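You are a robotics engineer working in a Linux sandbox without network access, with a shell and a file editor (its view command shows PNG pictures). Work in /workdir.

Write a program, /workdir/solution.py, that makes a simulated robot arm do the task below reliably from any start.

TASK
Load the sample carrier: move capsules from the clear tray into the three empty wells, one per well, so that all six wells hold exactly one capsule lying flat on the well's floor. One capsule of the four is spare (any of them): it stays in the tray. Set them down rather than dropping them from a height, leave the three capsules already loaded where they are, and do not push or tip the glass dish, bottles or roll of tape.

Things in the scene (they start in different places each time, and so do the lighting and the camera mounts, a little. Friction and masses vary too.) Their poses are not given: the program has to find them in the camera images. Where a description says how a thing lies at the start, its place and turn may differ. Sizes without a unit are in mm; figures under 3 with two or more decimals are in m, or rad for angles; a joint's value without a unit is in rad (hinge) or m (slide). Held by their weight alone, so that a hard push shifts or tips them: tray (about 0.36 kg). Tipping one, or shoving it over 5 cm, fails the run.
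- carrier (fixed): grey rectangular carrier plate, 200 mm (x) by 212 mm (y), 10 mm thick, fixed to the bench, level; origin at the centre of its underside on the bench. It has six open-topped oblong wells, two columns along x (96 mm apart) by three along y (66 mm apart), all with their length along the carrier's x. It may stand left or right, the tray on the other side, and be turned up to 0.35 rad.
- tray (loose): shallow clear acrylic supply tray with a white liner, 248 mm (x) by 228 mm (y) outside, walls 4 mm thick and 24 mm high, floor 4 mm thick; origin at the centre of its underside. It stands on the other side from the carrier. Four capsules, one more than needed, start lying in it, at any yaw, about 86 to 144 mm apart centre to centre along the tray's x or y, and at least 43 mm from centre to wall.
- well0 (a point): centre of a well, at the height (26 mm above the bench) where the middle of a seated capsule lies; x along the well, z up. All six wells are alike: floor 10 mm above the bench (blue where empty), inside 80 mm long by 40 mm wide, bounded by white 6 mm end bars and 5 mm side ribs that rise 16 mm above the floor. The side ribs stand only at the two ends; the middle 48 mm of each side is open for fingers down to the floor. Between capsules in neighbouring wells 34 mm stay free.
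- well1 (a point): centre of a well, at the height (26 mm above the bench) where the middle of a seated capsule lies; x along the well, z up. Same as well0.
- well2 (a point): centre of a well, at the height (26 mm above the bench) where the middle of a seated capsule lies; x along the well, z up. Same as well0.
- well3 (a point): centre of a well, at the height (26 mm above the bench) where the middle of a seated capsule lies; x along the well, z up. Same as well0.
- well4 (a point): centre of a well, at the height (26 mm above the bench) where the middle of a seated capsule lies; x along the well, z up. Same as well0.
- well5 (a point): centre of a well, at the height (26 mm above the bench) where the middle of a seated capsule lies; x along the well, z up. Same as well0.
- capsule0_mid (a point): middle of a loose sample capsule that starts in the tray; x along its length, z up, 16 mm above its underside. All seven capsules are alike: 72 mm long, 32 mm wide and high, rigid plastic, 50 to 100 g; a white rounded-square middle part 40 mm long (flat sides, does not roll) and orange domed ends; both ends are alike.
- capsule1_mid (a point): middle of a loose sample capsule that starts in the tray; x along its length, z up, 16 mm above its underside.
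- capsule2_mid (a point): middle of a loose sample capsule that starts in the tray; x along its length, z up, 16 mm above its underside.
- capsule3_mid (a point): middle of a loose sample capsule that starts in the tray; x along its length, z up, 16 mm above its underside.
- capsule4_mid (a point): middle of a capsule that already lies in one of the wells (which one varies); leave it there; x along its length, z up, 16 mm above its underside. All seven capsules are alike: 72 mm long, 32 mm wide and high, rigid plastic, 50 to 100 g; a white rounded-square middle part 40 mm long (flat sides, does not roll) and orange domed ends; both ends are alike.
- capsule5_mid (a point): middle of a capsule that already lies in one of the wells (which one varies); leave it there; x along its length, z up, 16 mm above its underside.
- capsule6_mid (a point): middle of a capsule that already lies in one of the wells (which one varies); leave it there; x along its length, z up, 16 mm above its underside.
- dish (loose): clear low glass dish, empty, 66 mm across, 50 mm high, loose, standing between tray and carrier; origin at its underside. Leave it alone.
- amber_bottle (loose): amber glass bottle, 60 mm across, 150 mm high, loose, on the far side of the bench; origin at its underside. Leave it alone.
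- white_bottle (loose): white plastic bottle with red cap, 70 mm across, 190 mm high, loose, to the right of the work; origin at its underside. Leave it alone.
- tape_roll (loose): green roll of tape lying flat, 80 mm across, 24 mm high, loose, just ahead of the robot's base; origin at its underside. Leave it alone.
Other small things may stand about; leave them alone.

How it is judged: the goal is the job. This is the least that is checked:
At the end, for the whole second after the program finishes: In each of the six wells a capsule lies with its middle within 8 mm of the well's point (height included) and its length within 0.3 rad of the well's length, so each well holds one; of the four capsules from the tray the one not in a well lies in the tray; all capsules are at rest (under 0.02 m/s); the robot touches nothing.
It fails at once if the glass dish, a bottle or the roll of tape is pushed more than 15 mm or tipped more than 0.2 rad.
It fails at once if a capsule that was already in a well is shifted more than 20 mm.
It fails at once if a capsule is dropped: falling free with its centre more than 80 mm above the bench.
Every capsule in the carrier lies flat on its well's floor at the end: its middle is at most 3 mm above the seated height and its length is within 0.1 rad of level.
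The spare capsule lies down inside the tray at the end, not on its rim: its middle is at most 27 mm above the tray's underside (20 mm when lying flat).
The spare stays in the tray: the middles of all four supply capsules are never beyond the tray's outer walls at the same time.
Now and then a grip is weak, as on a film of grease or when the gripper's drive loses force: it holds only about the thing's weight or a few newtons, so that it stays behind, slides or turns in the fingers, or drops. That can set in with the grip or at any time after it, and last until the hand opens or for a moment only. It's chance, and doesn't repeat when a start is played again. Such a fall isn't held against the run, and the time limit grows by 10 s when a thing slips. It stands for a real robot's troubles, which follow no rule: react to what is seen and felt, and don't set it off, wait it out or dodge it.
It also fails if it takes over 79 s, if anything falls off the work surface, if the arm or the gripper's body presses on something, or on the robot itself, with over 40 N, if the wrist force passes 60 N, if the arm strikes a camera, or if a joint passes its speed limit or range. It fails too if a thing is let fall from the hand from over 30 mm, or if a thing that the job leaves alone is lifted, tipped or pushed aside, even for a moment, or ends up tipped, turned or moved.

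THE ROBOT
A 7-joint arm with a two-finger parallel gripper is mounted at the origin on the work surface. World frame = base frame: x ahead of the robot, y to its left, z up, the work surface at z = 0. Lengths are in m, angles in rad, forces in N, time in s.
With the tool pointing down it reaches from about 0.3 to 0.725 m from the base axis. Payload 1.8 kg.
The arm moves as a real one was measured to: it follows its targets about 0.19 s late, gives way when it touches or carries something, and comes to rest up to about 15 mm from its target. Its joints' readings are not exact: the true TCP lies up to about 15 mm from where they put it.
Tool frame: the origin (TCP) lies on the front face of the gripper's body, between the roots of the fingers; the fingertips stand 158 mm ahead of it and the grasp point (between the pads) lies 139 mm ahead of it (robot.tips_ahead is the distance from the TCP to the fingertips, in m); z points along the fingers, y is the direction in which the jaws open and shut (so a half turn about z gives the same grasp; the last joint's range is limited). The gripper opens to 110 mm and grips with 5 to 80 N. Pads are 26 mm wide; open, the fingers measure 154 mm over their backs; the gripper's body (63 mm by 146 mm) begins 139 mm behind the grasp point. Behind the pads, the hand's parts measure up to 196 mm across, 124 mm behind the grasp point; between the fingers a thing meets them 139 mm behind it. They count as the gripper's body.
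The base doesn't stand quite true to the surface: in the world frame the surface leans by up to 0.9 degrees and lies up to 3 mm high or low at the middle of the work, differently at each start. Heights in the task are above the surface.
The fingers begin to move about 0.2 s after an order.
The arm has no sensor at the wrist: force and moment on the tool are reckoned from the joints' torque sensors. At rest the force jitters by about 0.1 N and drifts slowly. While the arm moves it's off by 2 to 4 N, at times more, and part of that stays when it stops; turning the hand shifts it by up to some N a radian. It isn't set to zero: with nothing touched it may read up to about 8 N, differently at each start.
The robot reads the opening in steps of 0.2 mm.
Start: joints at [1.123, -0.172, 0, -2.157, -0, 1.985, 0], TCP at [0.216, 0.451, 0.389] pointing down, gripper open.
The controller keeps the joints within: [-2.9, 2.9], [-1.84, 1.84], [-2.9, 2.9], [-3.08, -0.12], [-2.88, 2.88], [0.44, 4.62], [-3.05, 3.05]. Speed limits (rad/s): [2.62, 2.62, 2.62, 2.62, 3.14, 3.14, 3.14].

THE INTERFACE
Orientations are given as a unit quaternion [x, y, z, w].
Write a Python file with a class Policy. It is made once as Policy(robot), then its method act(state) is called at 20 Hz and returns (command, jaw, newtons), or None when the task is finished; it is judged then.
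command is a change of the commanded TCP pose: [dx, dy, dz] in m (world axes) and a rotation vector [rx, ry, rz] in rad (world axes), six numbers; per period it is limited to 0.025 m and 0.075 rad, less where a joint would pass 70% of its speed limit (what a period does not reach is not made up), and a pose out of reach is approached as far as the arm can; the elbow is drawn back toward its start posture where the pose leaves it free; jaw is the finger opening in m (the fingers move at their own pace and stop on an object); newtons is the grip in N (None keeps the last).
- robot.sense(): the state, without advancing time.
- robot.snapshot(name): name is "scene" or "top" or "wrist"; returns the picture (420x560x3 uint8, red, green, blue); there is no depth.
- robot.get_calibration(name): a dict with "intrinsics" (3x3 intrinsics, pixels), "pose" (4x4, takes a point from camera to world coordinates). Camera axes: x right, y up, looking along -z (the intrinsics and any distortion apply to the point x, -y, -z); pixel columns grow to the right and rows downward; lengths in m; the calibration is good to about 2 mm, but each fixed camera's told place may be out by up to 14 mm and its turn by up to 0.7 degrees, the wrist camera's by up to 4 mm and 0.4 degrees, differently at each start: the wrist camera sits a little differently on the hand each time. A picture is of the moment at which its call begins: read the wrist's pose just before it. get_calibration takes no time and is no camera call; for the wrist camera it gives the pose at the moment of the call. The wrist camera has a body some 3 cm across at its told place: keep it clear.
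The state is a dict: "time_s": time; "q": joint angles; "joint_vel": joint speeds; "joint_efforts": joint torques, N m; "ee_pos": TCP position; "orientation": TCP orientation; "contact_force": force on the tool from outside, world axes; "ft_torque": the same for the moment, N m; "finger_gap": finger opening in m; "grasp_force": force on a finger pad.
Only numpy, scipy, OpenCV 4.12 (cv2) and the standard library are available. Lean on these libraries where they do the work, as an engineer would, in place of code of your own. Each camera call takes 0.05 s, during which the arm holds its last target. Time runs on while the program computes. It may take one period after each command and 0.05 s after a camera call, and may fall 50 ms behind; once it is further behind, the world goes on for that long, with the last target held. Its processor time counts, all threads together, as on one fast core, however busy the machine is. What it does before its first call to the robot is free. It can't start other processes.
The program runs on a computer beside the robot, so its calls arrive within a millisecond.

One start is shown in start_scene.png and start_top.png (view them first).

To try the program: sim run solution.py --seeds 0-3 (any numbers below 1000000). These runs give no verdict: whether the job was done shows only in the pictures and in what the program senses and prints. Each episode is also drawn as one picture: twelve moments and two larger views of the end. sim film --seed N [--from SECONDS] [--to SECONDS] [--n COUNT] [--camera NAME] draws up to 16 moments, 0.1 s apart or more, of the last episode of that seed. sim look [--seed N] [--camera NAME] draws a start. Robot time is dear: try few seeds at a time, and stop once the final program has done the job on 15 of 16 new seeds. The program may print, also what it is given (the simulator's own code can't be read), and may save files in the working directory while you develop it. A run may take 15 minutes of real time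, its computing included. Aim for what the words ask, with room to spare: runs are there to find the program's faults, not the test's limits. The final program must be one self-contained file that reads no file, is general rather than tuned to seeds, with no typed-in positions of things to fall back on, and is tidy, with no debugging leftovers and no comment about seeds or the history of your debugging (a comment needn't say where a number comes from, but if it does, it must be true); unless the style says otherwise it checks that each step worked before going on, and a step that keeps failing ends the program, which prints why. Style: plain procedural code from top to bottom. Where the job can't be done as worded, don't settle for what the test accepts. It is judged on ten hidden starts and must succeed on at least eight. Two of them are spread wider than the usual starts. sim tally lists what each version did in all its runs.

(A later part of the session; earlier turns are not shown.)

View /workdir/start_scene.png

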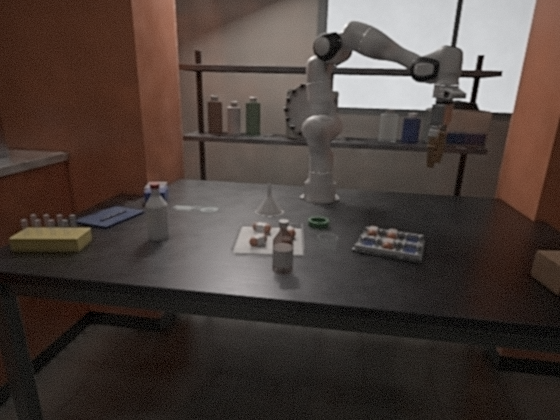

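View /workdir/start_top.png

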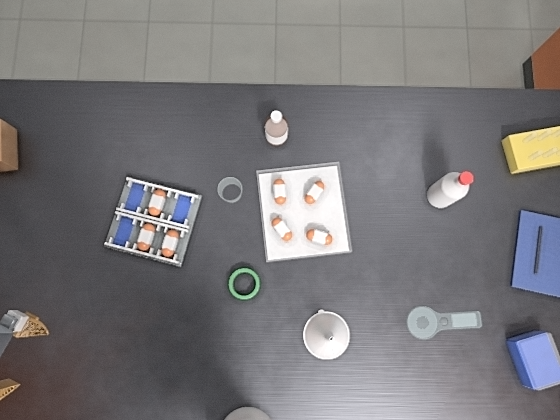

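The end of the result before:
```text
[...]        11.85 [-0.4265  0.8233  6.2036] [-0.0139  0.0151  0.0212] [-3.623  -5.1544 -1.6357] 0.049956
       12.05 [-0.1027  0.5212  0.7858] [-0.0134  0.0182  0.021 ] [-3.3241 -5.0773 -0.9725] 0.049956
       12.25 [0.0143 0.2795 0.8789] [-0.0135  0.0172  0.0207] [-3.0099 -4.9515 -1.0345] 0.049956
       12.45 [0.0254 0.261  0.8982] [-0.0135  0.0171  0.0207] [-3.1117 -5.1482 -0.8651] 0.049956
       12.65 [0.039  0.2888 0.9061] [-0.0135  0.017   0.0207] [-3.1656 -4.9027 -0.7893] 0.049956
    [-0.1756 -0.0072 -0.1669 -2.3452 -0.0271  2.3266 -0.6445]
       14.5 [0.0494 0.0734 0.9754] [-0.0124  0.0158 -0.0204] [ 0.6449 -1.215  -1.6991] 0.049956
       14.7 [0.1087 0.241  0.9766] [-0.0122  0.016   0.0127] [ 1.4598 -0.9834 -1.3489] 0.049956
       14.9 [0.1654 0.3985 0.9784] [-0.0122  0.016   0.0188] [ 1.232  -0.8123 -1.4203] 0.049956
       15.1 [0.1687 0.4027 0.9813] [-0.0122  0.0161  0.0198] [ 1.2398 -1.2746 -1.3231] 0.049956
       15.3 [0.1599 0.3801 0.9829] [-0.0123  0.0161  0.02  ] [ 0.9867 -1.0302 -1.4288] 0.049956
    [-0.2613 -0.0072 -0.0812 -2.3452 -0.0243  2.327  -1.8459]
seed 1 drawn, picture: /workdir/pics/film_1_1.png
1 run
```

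```bash
cd /workdir; python3 -c "
import cv2,numpy as np
a=[cv2.imread(f'd/p{i}.png') for i in [4,5,6,7,8,11]]
cv2.imwrite('m.png',np.vstack([np.hstack(a[:3]),np.hstack(a[3:6])]))"
```

View /workdir/m.png

View /workdir/pics/film_1_1.png

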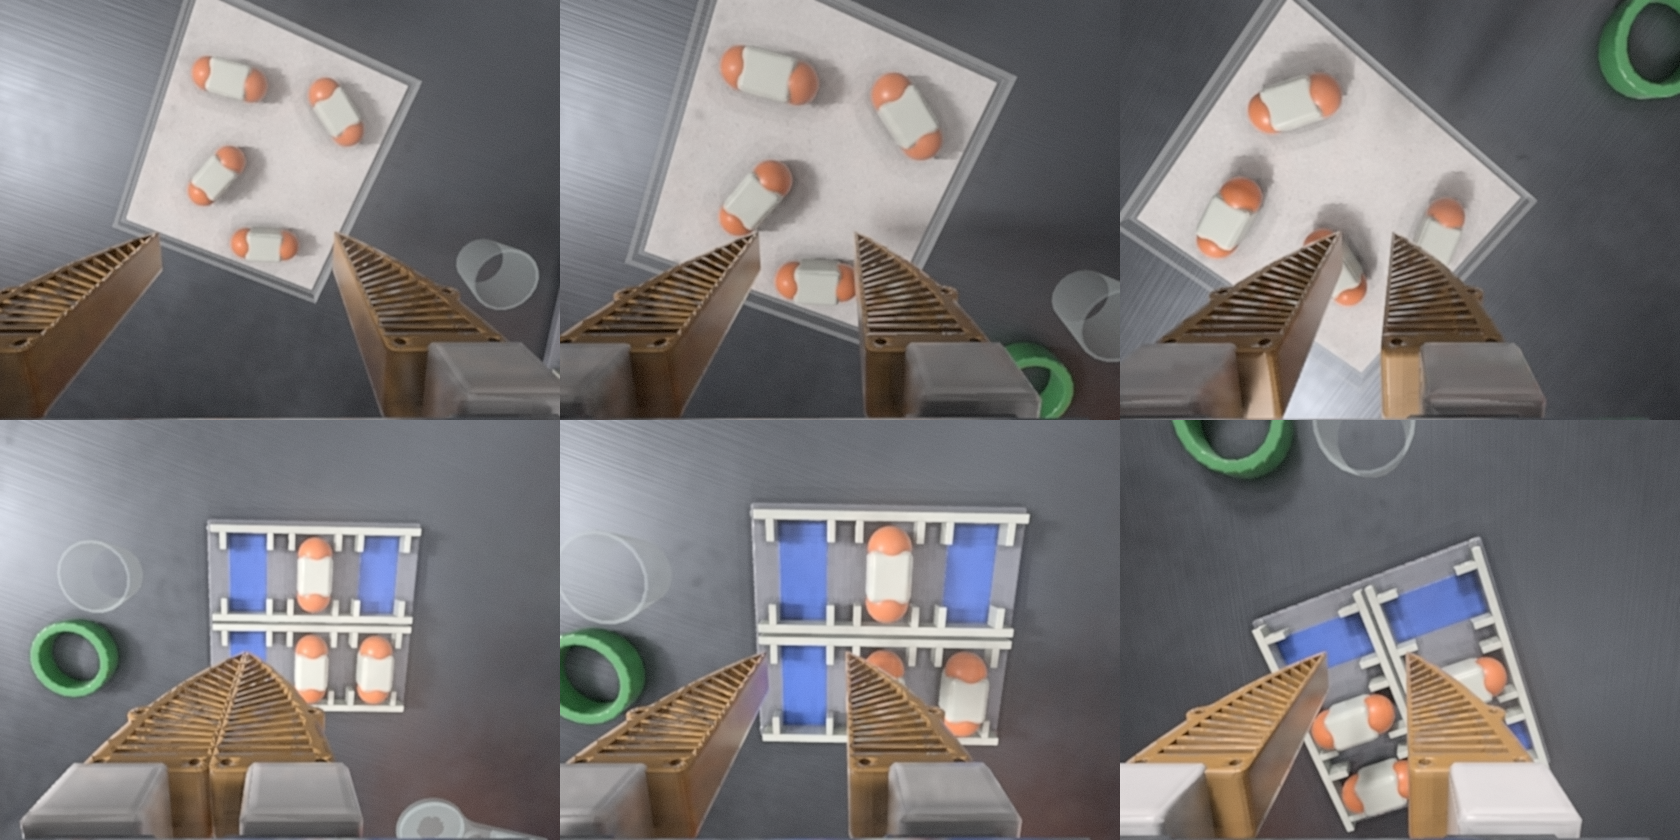

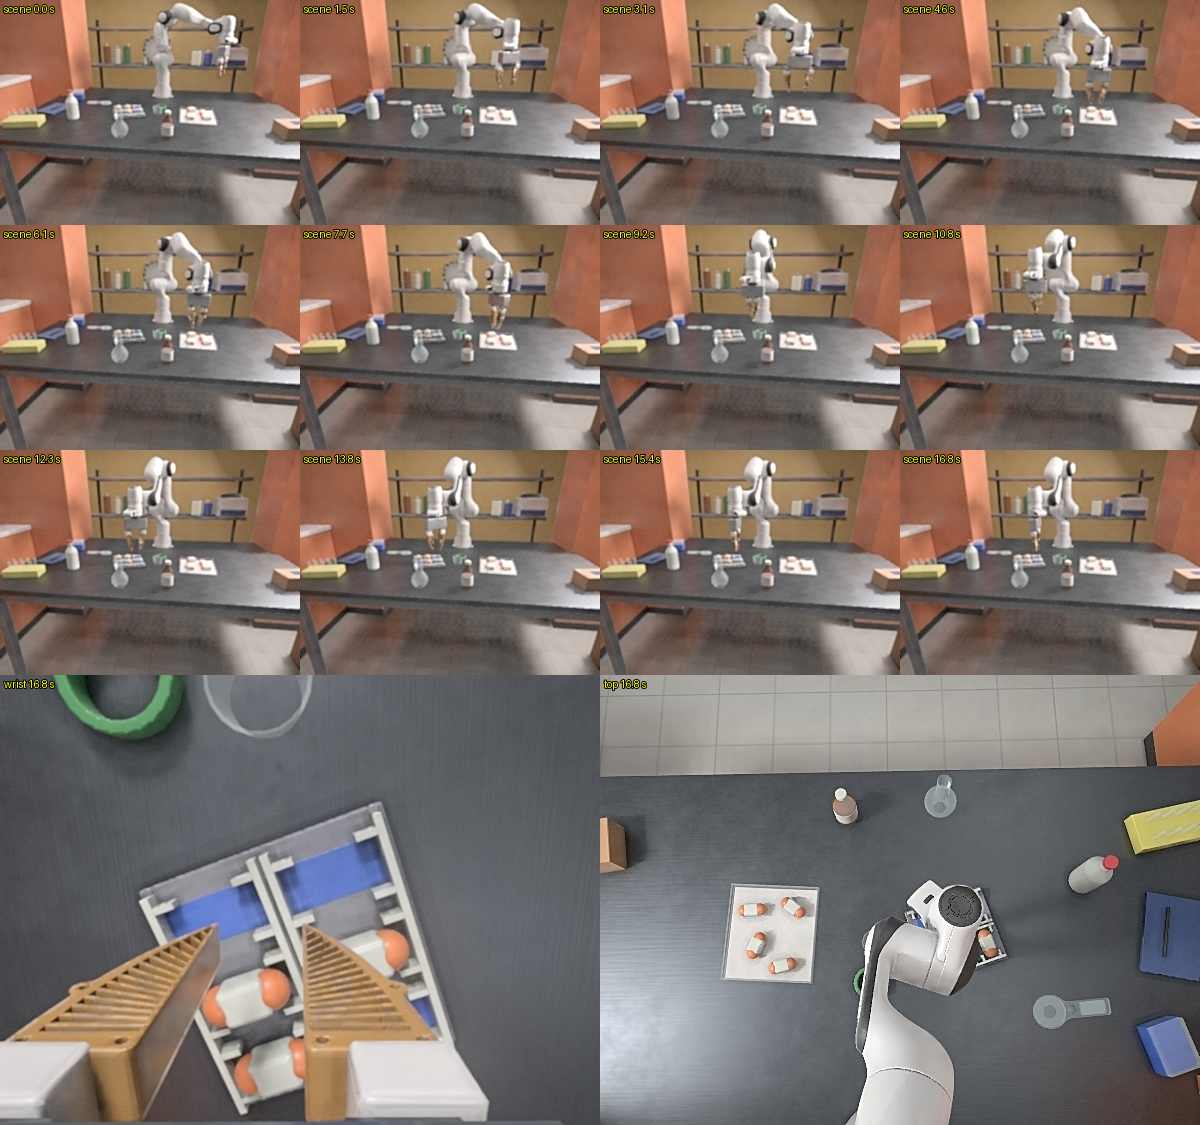

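```bash
cd /workdir; for s in 2 3 4 5 6 7 8 9 10 11 12 13 14 15 16 17; do f=$(sim look --seed $s --camera wrist | cut -d' ' -f2); cp $f d/w$s.png; done; cp pics/look_7.png d/w1.png; python3 -c "
import cv2,numpy as np
a=cv2.imread('d/p8.png')[70:340,180:480]; b=cv2.imread('d/p5.png')[30:330,130:400]
cv2.imwrite('m.png',np.hstack([cv2.resize(a,(1000,900),interpolation=cv2.INTER_CUBIC),cv2.resize(b,(810,900),interpolation=cv2.INTER_CUBIC)]))
r=[]
for s in range(1,17):
  w=cv2.imread(f'd/w{s}.png'); r.append(cv2.resize(np.hstack([w[210:290,115:190],w[210:290,310:385]]),None,fx=3,fy=3,interpolation=cv2.INTER_CUBIC))
cv2.imwrite('m2.png',np.vstack([np.hstack(r[i:i+4]) for i in range(0,16,4)]))
r=[cv2.imread(f'd/w{s}.png') for s in range(2,14)]
cv2.imwrite('m3.png',np.vstack([np.hstack(r[i:i+4]) for i in range(0,12,4)]))
"
```

View /workdir/m.png

View /workdir/m2.png

View /workdir/m3.png

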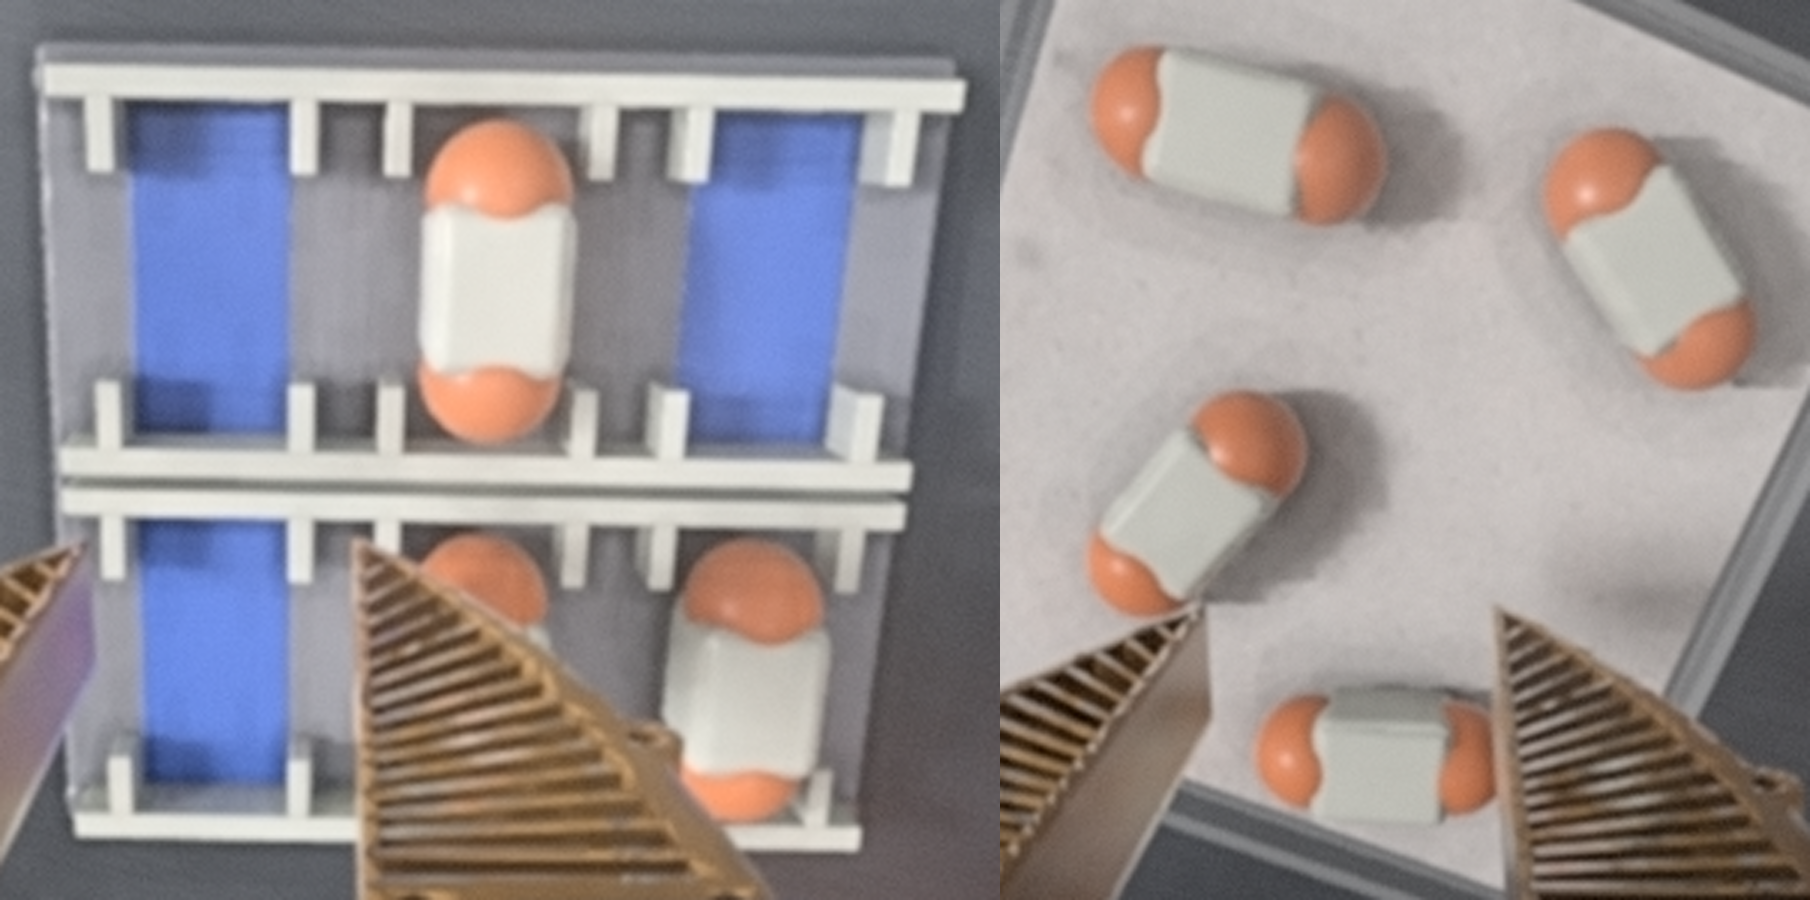

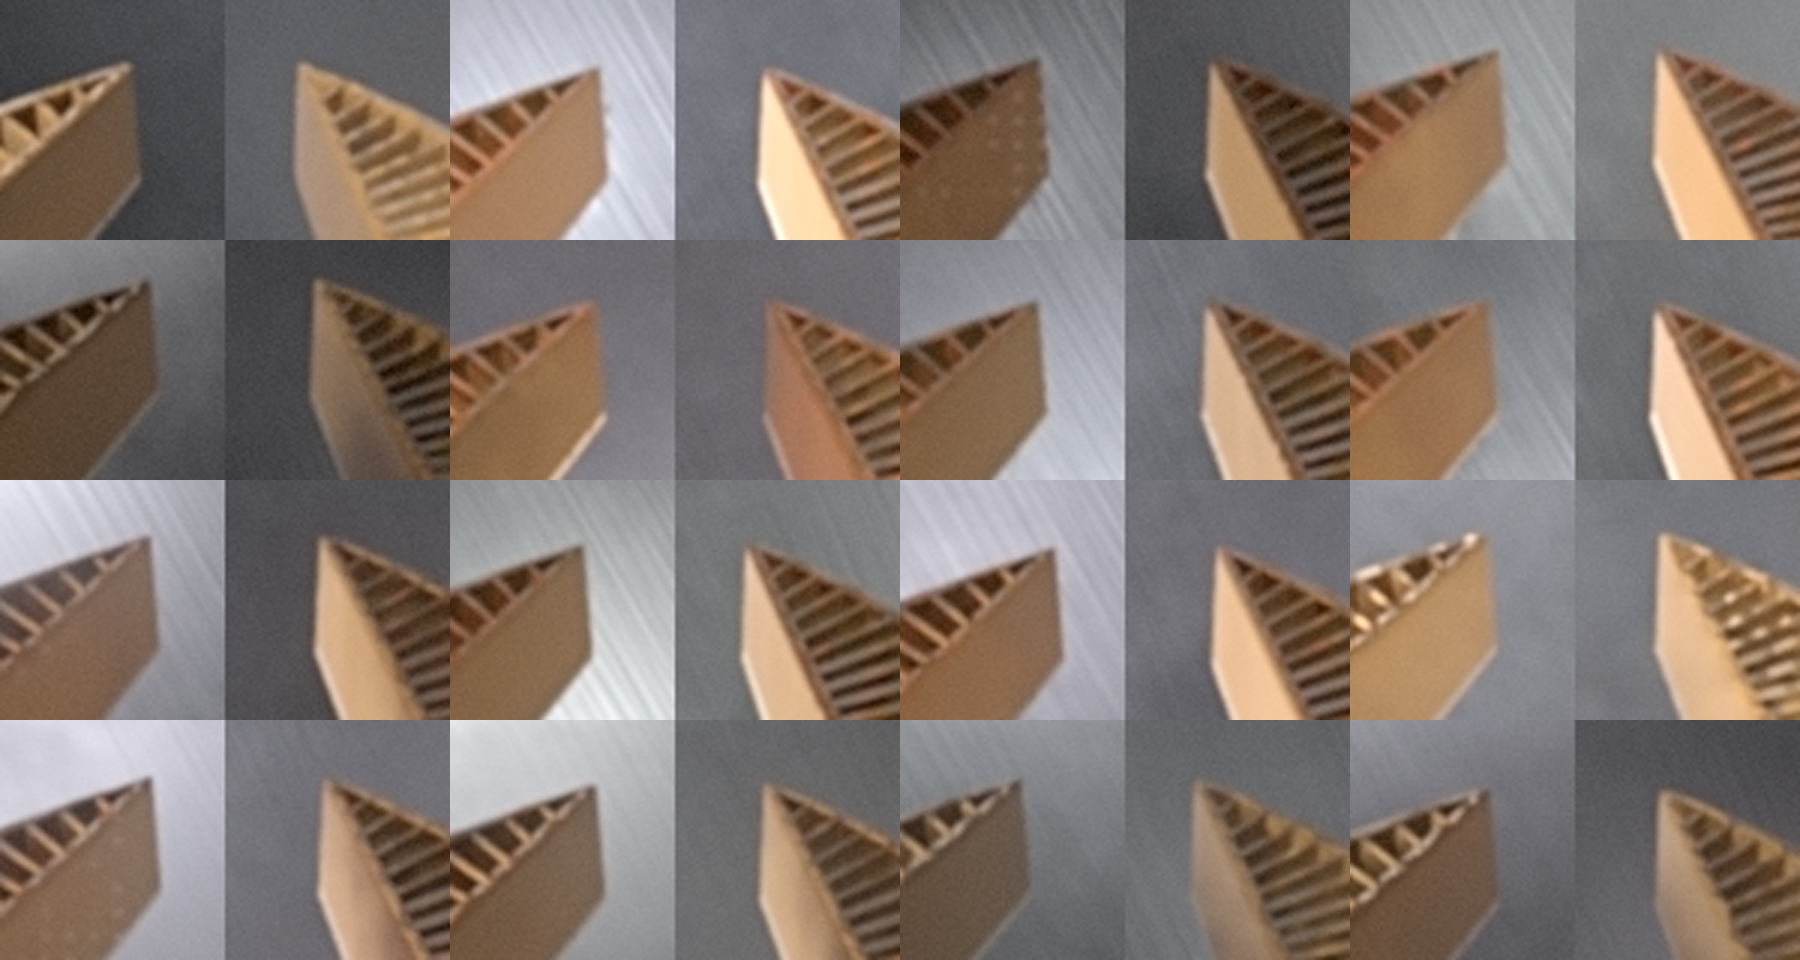

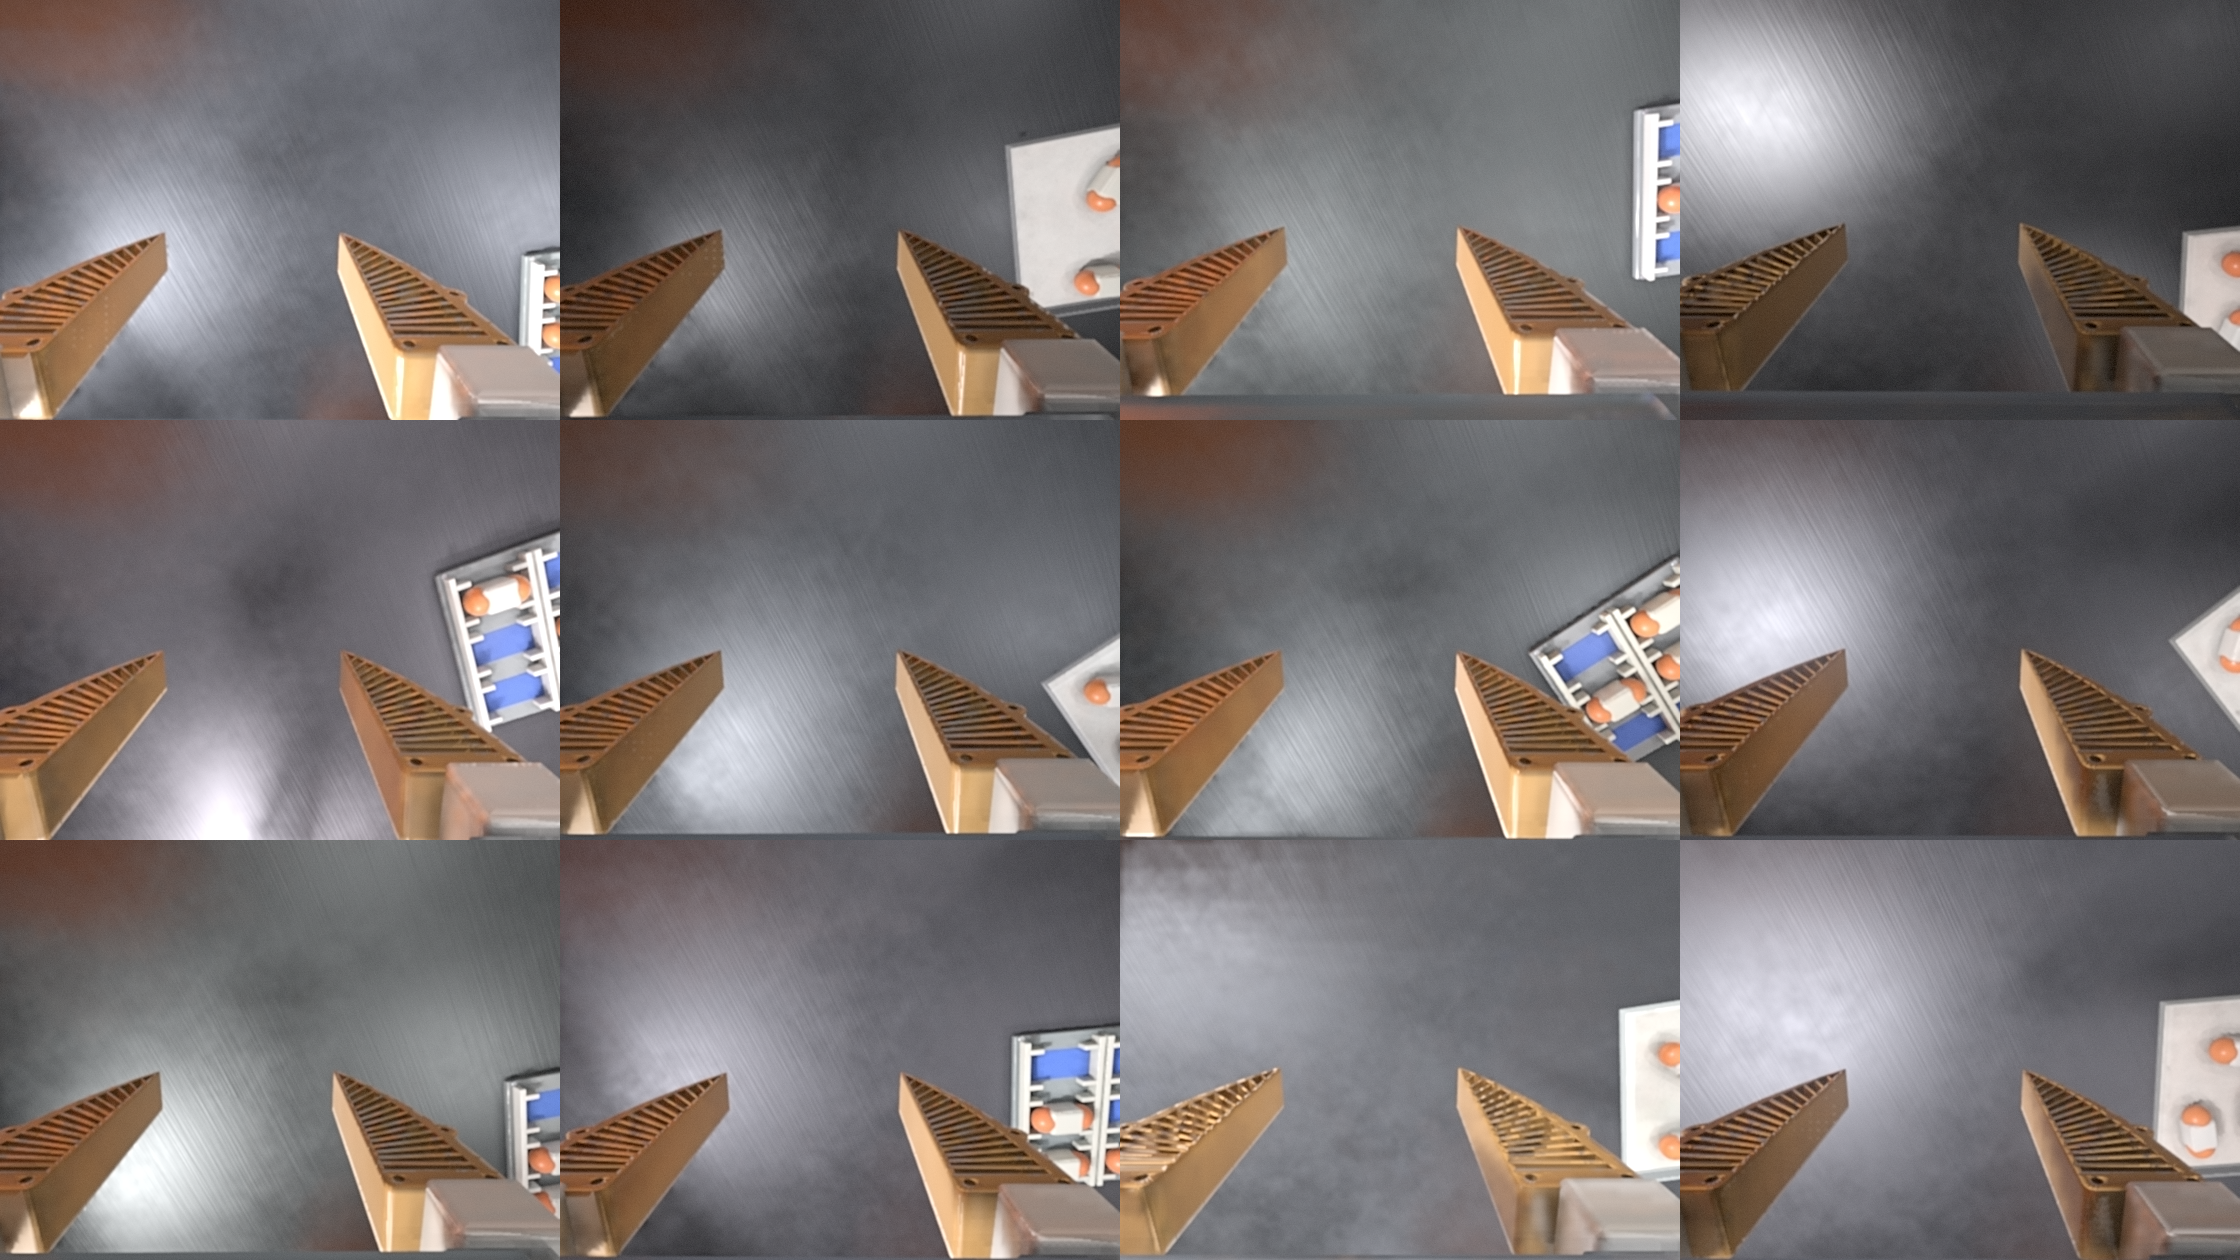

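```bash
cd /workdir; cat > vis.py <<'E'
import itertools
from collections import deque
from types import SimpleNamespace

import cv2
import numpy as np
from scipy.spatial.transform import Rotation

cv2.setNumThreads(1)

# Sizes (m).
RADIUS = 0.016                  # capsule: half its width, and the radius of its domes
DOME = 0.020                    # capsule: from its middle to the centre of a dome
SEATED = 0.026                  # height of a seated capsule's middle, and of the rib tops
WELLS = np.array([[x, y, SEATED] for x in (-0.048, 0.048) for y in (-0.066, 0, 0.066)])
LINER = np.array([0.240, 0.220])
TIPS = 0.158                    # from the TCP to the fingertips
PAD = 0.013                     # half the width of a finger


# ---------------------------------------------------------------- geometry

def make_pose(position, rotvec=(0, 0, 0)):
    pose = np.eye(4)
    pose[:3, :3] = Rotation.from_rotvec(rotvec).as_matrix()
    pose[:3, 3] = position
    return pose


def apply(pose, points):
    return np.asarray(points) @ pose[:3, :3].T + pose[:3, 3]


def yaw_of(pose):
    return np.arctan2(pose[1, 0], pose[0, 0])


def pitch_of(pose):
    return -np.arcsin(np.clip(pose[2, 0], -1, 1))


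def half_turn(angle):
    """The angle, give or take half turns, that is nearest to zero."""
    return (angle + np.pi / 2) % np.pi - np.pi / 2


def unit(vectors):
    return vectors / np.linalg.norm(vectors, axis=-1, keepdims=True)


def tool_pose(state):
    return make_pose(state["ee_pos"], Rotation.from_quat(state["orientation"]).as_rotvec())


# ---------------------------------------------------------------- pictures

def make_view(image, intrinsics, pose):
    """A picture with its camera (z ahead, y down) and the colour channels that are searched."""
    red, green, blue = cv2.split(cv2.GaussianBlur(image.astype(np.float32), (0, 0), 0.7))
    return SimpleNamespace(
        K=np.asarray(intrinsics), pose=pose, hsv=cv2.cvtColor(cv2.blur(image, (2, 2)), cv2.COLOR_RGB2HSV),
        white=np.minimum(red, np.minimum(green, blue)), orange=red - green, warm=red - blue,
        free=np.ones(image.shape[:2], np.uint8))


def project(view, points):
    rays = apply(np.linalg.inv(view.pose), points) @ view.K.T
    return rays[..., :2] / rays[..., 2:]


def unproject(view, pixels, height):
    rays = np.c_[pixels, np.ones(len(pixels))] @ np.linalg.inv(view.K).T @ view.pose[:3, :3].T
    eye = view.pose[:3, 3]
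    return eye + rays * (height - eye[2]) / rays[:, 2:]


def sample(channel, pixels):
    pixels = pixels.astype(np.float32)
    return cv2.remap(channel, pixels[..., 0], pixels[..., 1], cv2.INTER_LINEAR,
                     borderMode=cv2.BORDER_REPLICATE)


def hide_fingers(view, tool, gap):
    for side in (-1, 1):
        corners = [[x, side * (gap / 2 + out), z] for x in (-PAD, PAD)
                   for out, z in ((0, TIPS), (0.003, TIPS), (0, 0.02), (0.031, 0.06), (0.05, 0.02))]
        hull = cv2.convexHull(np.int32(np.round(project(view, apply(tool, corners)))))
        cv2.fillConvexPoly(view.free, hull, 0)
    view.free[385:] = 0
    view.free = cv2.erode(view.free, np.ones((7, 7), np.uint8), borderValue=0)


def colour_blobs(view, hues, saturation, height, areas):
    """Where the patches of a colour are, taken to lie at a height and to have an area in a range."""
    mask = cv2.inRange(view.hsv, (hues[0], saturation, 60), (hues[1], 255, 255)) & (view.free * 255)
    _, _, stats, centres = cv2.connectedComponentsWithStats(mask, connectivity=4)
    points = unproject(view, centres[1:], height)
    depth = apply(np.linalg.inv(view.pose), points)[:, 2]
    area = stats[1:, cv2.CC_STAT_AREA] * (depth / view.K[0, 0]) ** 2
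    return points[(area > areas[0]) & (area < areas[1])]


def dome_blobs(view, height):
    return colour_blobs(view, (3, 14), 100, height, (1.0e-4, 1.6e-3))


def floor_blobs(view, height):
    return colour_blobs(view, (103, 125), 80, height, (1.0e-3, 4.0e-3))


# ---------------------------------------------------------------- outlines
# An outline, for an eye given in the thing's own frame, is a set of points on its visible edges,
# each with the outward normal of the plane through the eye and that edge.

def straight_edges(eye, edges, step):
    points, normals = [], []
    for start, end, outward in edges:
        start, end = np.array(start), np.array(end)
        count = max(1, round(np.linalg.norm(end - start) / step))
        normal = unit(np.cross(end - start, start - eye))
        points.append(start + np.outer((np.arange(count) + 0.5) / count, end - start))
        normals.append(np.tile(normal * np.sign(normal @ outward), (count, 1)))
    return np.vstack(points), np.vstack(normals)


def finger_outline(eye, gap):
    edges = []
    for side in (-1, 1):
        y = side * gap / 2
        edges.append(([PAD - 0.002, y, TIPS], [0.002 - PAD, y, TIPS], [0, 0, 1]))
        edges.append(([-PAD, y, TIPS - 0.003], [-PAD, y, TIPS - 0.06], [-1, 0, 0]))
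    return straight_edges(eye, edges, 0.002)


def carrier_outline(eye):
    """The top edges of bars and ribs whose side face is turned away from the eye."""
    edges = []
    for x, y, z in WELLS:
        for end in (-1, 1):
            edges.append(([x + end * 0.040, y - 0.017, z], [x + end * 0.040, y + 0.017, z], [-end, 0, 0]))
            edges.append(([x + end * 0.046, y - 0.030, z], [x + end * 0.046, y + 0.030, z], [end, 0, 0]))
            for side in (-1, 1):
                for across, out in ((0.020, -side), (0.025, side)):
                    edges.append(([x + end * 0.026, y + side * across, z],
                                  [x + end * 0.038, y + side * across, z], [0, out, 0]))
    return straight_edges(eye, [e for e in edges if (eye - e[0]) @ e[2] < 0.005], 0.005)


def capsule_outline(eye):
    """The rims of the orange domes, and where they meet the top of the white middle."""
    angles = np.linspace(0, 2 * np.pi, 48, endpoint=False)
    points, normals = [], []
    for end in (-1, 1):
        centre = np.array([end * DOME, 0, 0])
        sight = unit(eye - centre)
        lean = RADIUS / np.linalg.norm(eye - centre)
        across = unit(np.cross(sight, [1, 0.01, 0]))
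        ring = np.outer(np.cos(angles), across) + np.outer(np.sin(angles), np.cross(sight, across))
        normal = lean * sight + np.sqrt(1 - lean ** 2) * ring
        rim = centre + RADIUS * normal
        toward_eye = rim[:, None] + unit(eye - rim)[:, None] * np.arange(0, 0.04, 0.003)[:, None]
        hidden = (np.abs(toward_eye) < [DOME + 0.002, RADIUS + 0.001, RADIUS + 0.001]).all(2).any(1)
        seam = straight_edges(eye, [([end * SEAM, -0.004, RADIUS], [end * SEAM, 0.004, RADIUS],
                                     [-end, 0, 0])], 0.0016)
        points += [rim[~hidden], seam[0]]
        normals += [normal[~hidden], seam[1]]
    return np.vstack(points), np.vstack(normals)

SEAM=0.017

def outline_in_view(view, outline, pose):
    points, normals = outline(apply(np.linalg.inv(pose), view.pose[:3, 3]))
    pixels = project(view, apply(pose, points))
    normals = unit((normals @ pose[:3, :3].T @ view.pose[:3, :3])[:, :2])
    cells = np.clip(np.round(pixels), 0, np.array(view.free.shape[::-1]) - 1).astype(int)
    seen = view.free[cells[:, 1], cells[:, 0]] > 0
    return points[seen], pixels[seen], normals[seen]


def slide_to_edges(view, channel, outline, pose, reach):
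    """Shift a pose across the picture, by up to `reach` pixels, to where its outline fits best."""
    _, pixels, normals = outline_in_view(view, outline, pose)
    if len(pixels) < 12:
        return pose
    steps = np.arange(-reach, reach + 1, 1.5)
    shifts = np.array(list(itertools.product(steps, steps)))
    tried = pixels + shifts[:, None]
    contrast = sample(channel, tried - 1.5 * normals) - sample(channel, tried + 1.5 * normals)
    best = shifts[np.clip(contrast, -40, 40).sum(1).argmax()]
    centre = pixels.mean(0)
    before, after = unproject(view, [centre, centre + best], pose[2, 3] + SEATED / 2)
    return make_pose(after - before) @ pose


def fit_edges(view, channel, outline, pose, leeway, reaches=(5, 3, 2)):
    """Refine a pose until its outline lies on the edges where the channel falls off outward.

    `leeway` is how far the pose is expected to be out, along and about its own axes.
    Returns the pose and the share of the outline that lies on an edge.
    """
    change = np.zeros(6)
    for reach in reaches:
        points, pixels, normals = outline_in_view(view, outline, pose @ make_pose(change[:3], change[3:]))
        if len(points) < 12:
            return pose, 0.0
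        offsets = np.arange(-reach - 1, reach + 1.1, 0.5)
        profile = sample(channel, pixels[:, None] + normals[:, None] * offsets[:, None])
        fall = profile[:, :-2] - profile[:, 2:]
        peak = fall[:, 1:-1].argmax(1) + 1
        left, top, right = (fall[np.arange(len(fall)), peak + k] for k in (-1, 0, 1))
        vertex = np.clip((right - left) / (2 * np.maximum(2 * top - left - right, 1e-3)), -1, 1)
        edge = pixels + normals * (offsets[peak + 1] + 0.5 * vertex)[:, None]
        strong = top > 4

        def misfit(x):
            moved = project(view, apply(pose @ make_pose(x[:3], x[3:]), points))
            return ((moved - edge) * normals).sum(1)

        error = misfit(change)
        slopes = np.column_stack([(misfit(change + 1e-4 * axis) - error) / 1e-4 for axis in np.eye(6)])
        step = np.zeros(6)
        for scale in np.array([1, 0.5, 0.3, 0.3]) * reach:
            weight = strong / np.sqrt(1 + ((error + slopes @ step) / scale) ** 2) ** 2
            step = np.linalg.lstsq(np.vstack([slopes * weight[:, None], np.diag(1 / np.array(leeway))]),
                                   -np.r_[error * weight, change / leeway], rcond=None)[0]
        change = change + step
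    return pose @ make_pose(change[:3], change[3:]), np.mean(strong & (np.abs(misfit(change)) < 1.0))
E
cat > t1.py <<'E'
from vis import *
import pickle,time
np.set_printoptions(precision=4,suppress=True,linewidth=150)
log,shots=pickle.load(open('d/probe.pk','rb'))
FL=np.diag([1,-1,-1,1.])
n,st,c,im=shots[2]
told=np.linalg.inv(tool_pose(st))@c['pose']@FL
def draw(im,view,outline,pose,out=None):
    if out is None: out=cv2.resize(im[...,::-1],None,fx=2,fy=2,interpolation=cv2.INTER_CUBIC)
    _,px,nn=outline_in_view(view,outline,pose)
    for p in px: cv2.circle(out,tuple(np.int32(np.round((p*2+.5)*16))),16,(0,255,0),-1,cv2.LINE_AA,4)
    return out
def cal(im,gap):
    v=make_view(im,c['intrinsics'],told); ol=lambda e:finger_outline(e,gap)
    p,s=fit_edges(v,v.warm,ol,make_pose([0,0,0]),[.004]*3+[1e-5]*3,(12,8,4,2))
    return p,s,draw(im,v,ol,p)
for s in range(1,18):
    p,sc,o=cal(cv2.imread(f'd/w{s}.png')[...,::-1],.1104); print(s,p[:3,3]*1000,sc)
for n,st,cc,im in shots:
    if n=='wrist':
        p,sc,o=cal(im,st['finger_gap']); print(st['finger_gap'],p[:3,3]*1000,sc)
p,_,o0=cal(shots[2][3],.1104)
mount=np.linalg.inv(p)@told
outs=[o0]
for i in [3,4,5,6,7,10]:
    n,st,cc,im=shots[i]; T=tool_pose(st)
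    v=make_view(im,cc['intrinsics'],T@mount); hide_fingers(v,T,st['finger_gap'])
    im=im.copy(); im[v.free==0]//=2
    o=None
    if i<6:
        b=dome_blobs(v,.02); print(i,len(b))
        for a,bb in itertools.combinations(b,2):
            d=np.linalg.norm(a-bb)
            if .036<d<.066:
                t=time.time()
                P=make_pose((a+bb)/2,[0,0,np.arctan2(*(a-bb)[1::-1])])
                P,s=fit_edges(v,v.orange,capsule_outline,P,[.01,.01,.02,1e-4,.2,.3],(9,6,3,2))
                print('  ',round(d,3),P[:3,3],half_turn(yaw_of(P)).round(3),pitch_of(P).round(3),round(s,2),round(time.time()-t,3))
                if s>.6:o=draw(im,v,capsule_outline,P,o)
    else:
        print(floor_blobs(v,.01))
        if i==6:
            C=make_pose(unproject(v,[[312,203]],.026)[0]-[0,0,.026],[0,0,.29])
        t=time.time()
        C=slide_to_edges(v,v.white,carrier_outline,C,15)
        C,s=fit_edges(v,v.white,carrier_outline,C,[.01,.01,.02,.02,.02,.05])
        print(i,C[:3,3],Rotation.from_matrix(C[:3,:3]).as_rotvec(),s,time.time()-t)
        o=draw(im,v,carrier_outline,C)
        for w in WELLS:
            P=C@make_pose(w); P,s=fit_edges(v,v.orange,capsule_outline,P,[.01,.01,.02,1e-4,.2,.3],(9,6,3,2))
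            if s>.5: o=draw(im,v,capsule_outline,P,o); P=np.linalg.inv(C)@P; print('  ',(P[:3,3]-w)*1000,pitch_of(P),s)
    outs.append(o)
cv2.imwrite('m.png',np.vstack([np.hstack([outs[0],outs[3]]),np.hstack([outs[5],outs[6]])]))
E
python3 t1.py
```

View /workdir/m.png

```text
1 [-1.2545 -1.7924 -1.4534] 1.0
2 [-1.0942  1.9535 -1.6875] 0.8589743589743589
3 [ 0.4288  0.4453 -2.3891] 1.0
4 [0.7929 0.5969 2.5548] 0.9487179487179487
5 [3.4247 1.6038 1.1659] 0.9358974358974359
6 [-0.62    2.1978 -4.1593] 1.0
7 [-0.1432 -0.3501 -1.6693] 1.0
8 [ 0.24    0.1336 -2.3965] 0.8589743589743589
9 [ 0.8244  2.397  -1.702 ] 1.0
10 [-1.6356 -2.1453  0.6824] 0.9871794871794872
11 [-2.6621  1.9595  1.2944] 1.0
12 [ 1.703   0.233  -2.9776] 1.0
13 [ 0.866   2.8519 -2.4874] 1.0
14 [-0.9937  1.4134 -2.0001] 1.0
15 [ 0.9629 -2.8916 -3.8781] 1.0
16 [-1.4111  0.2479 -2.4835] 1.0
17 [ 2.5713  0.0289 -2.6702] 1.0
0.11041000000000001 [-1.3086 -1.8003 -1.4465] 1.0
0.110048 [-1.3781 -1.8256 -1.0823] 1.0
0.059911000000000006 [-1.6203 -1.7484 -2.8351] 0.4230769230769231
0.032037 [-0.     -7.1411 -1.4571] 0.02564102564102564
0.0005430000000000001 [ 1.7434 -7.0215  0.0208] 0.5769230769230769
0.049956 [-0.7569 -1.8345  0.1562] 0.5384615384615384
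0.049956 [-1.8059 -1.6098 -2.678 ] 0.782051282051282
3 8
   0.053 [0.5678 0.3075 0.0182] -1.502 -0.007 1.0 0.011
   0.065 [0.575  0.2504 0.0857] -1.152 0.055 0.46 0.011
   0.053 [0.5707 0.1989 0.0167] 0.932 0.005 1.0 0.01
   0.053 [0.4722 0.295  0.0146] -0.444 0.014 1.0 0.01
   0.052 [0.4165 0.2252 0.0158] -1.33 -0.01 1.0 0.009
4 8
   0.053 [0.5667 0.3086 0.0211] -1.506 -0.012 0.96 0.012
   0.053 [0.5698 0.2001 0.02  ] 0.93 0.015 0.96 0.01
   0.054 [0.4717 0.2957 0.0197] -0.432 0.013 0.96 0.009
   0.051 [0.4151 0.2263 0.0169] -1.339 -0.038 1.0 0.011
5 6
   0.054 [0.5718 0.2034 0.0209] 0.93 0.001 0.94 0.01
   0.066 [0.5688 0.2407 0.0758] -0.977 0.174 0.36 0.009
   0.055 [0.5689 0.312  0.0204] -1.503 0.031 0.96 0.009
[[ 0.5151 -0.1483  0.01  ]
 [ 0.5562 -0.2783  0.01  ]]
6 [ 0.4893 -0.2253  0.0106] [-0.0037  0.0024  0.2998] 0.9811320754716981 0.02743673324584961
   [-1.6962 -0.5946 -5.4113] 0.023324025656079803 0.9230769230769231
   [-2.3154 -1.2232 -8.9748] -0.023563719935560567 0.9375
   [-0.6369  0.4076 -4.5934] -0.038802485157458114 0.9019607843137255
[[ 0.5154 -0.1467  0.01  ]
 [ 0.5564 -0.2774  0.01  ]
 [ 0.4184 -0.1768  0.01  ]]
7 [ 0.4896 -0.2241  0.0095] [-0.0102 -0.0012  0.3022] 1.0 0.02924180030822754
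   [-2.5374 -2.6183 -6.7963] 0.01104993453965081 1.0
   [1.3685 0.7449 4.2841] -0.008538887970181595 1.0
   [-0.4793 -0.0284 -3.1577] -0.030568256688014876 0.9019607843137255
[[ 0.5177 -0.1499  0.01  ]
 [ 0.426  -0.1754  0.01  ]]
10 [ 0.4902 -0.2254  0.0094] [-0.0166  0.0009  0.3032] 1.0 0.027314424514770508
   [-0.1436 -0.4358 -1.5604] -0.009311027221950804 1.0
   [-0.5321 -0.1381 -2.2234] -0.019703492816371442 0.8837209302325582
   [-0.3121 -0.5078 -2.7067] -0.04740008805867337 1.0
```

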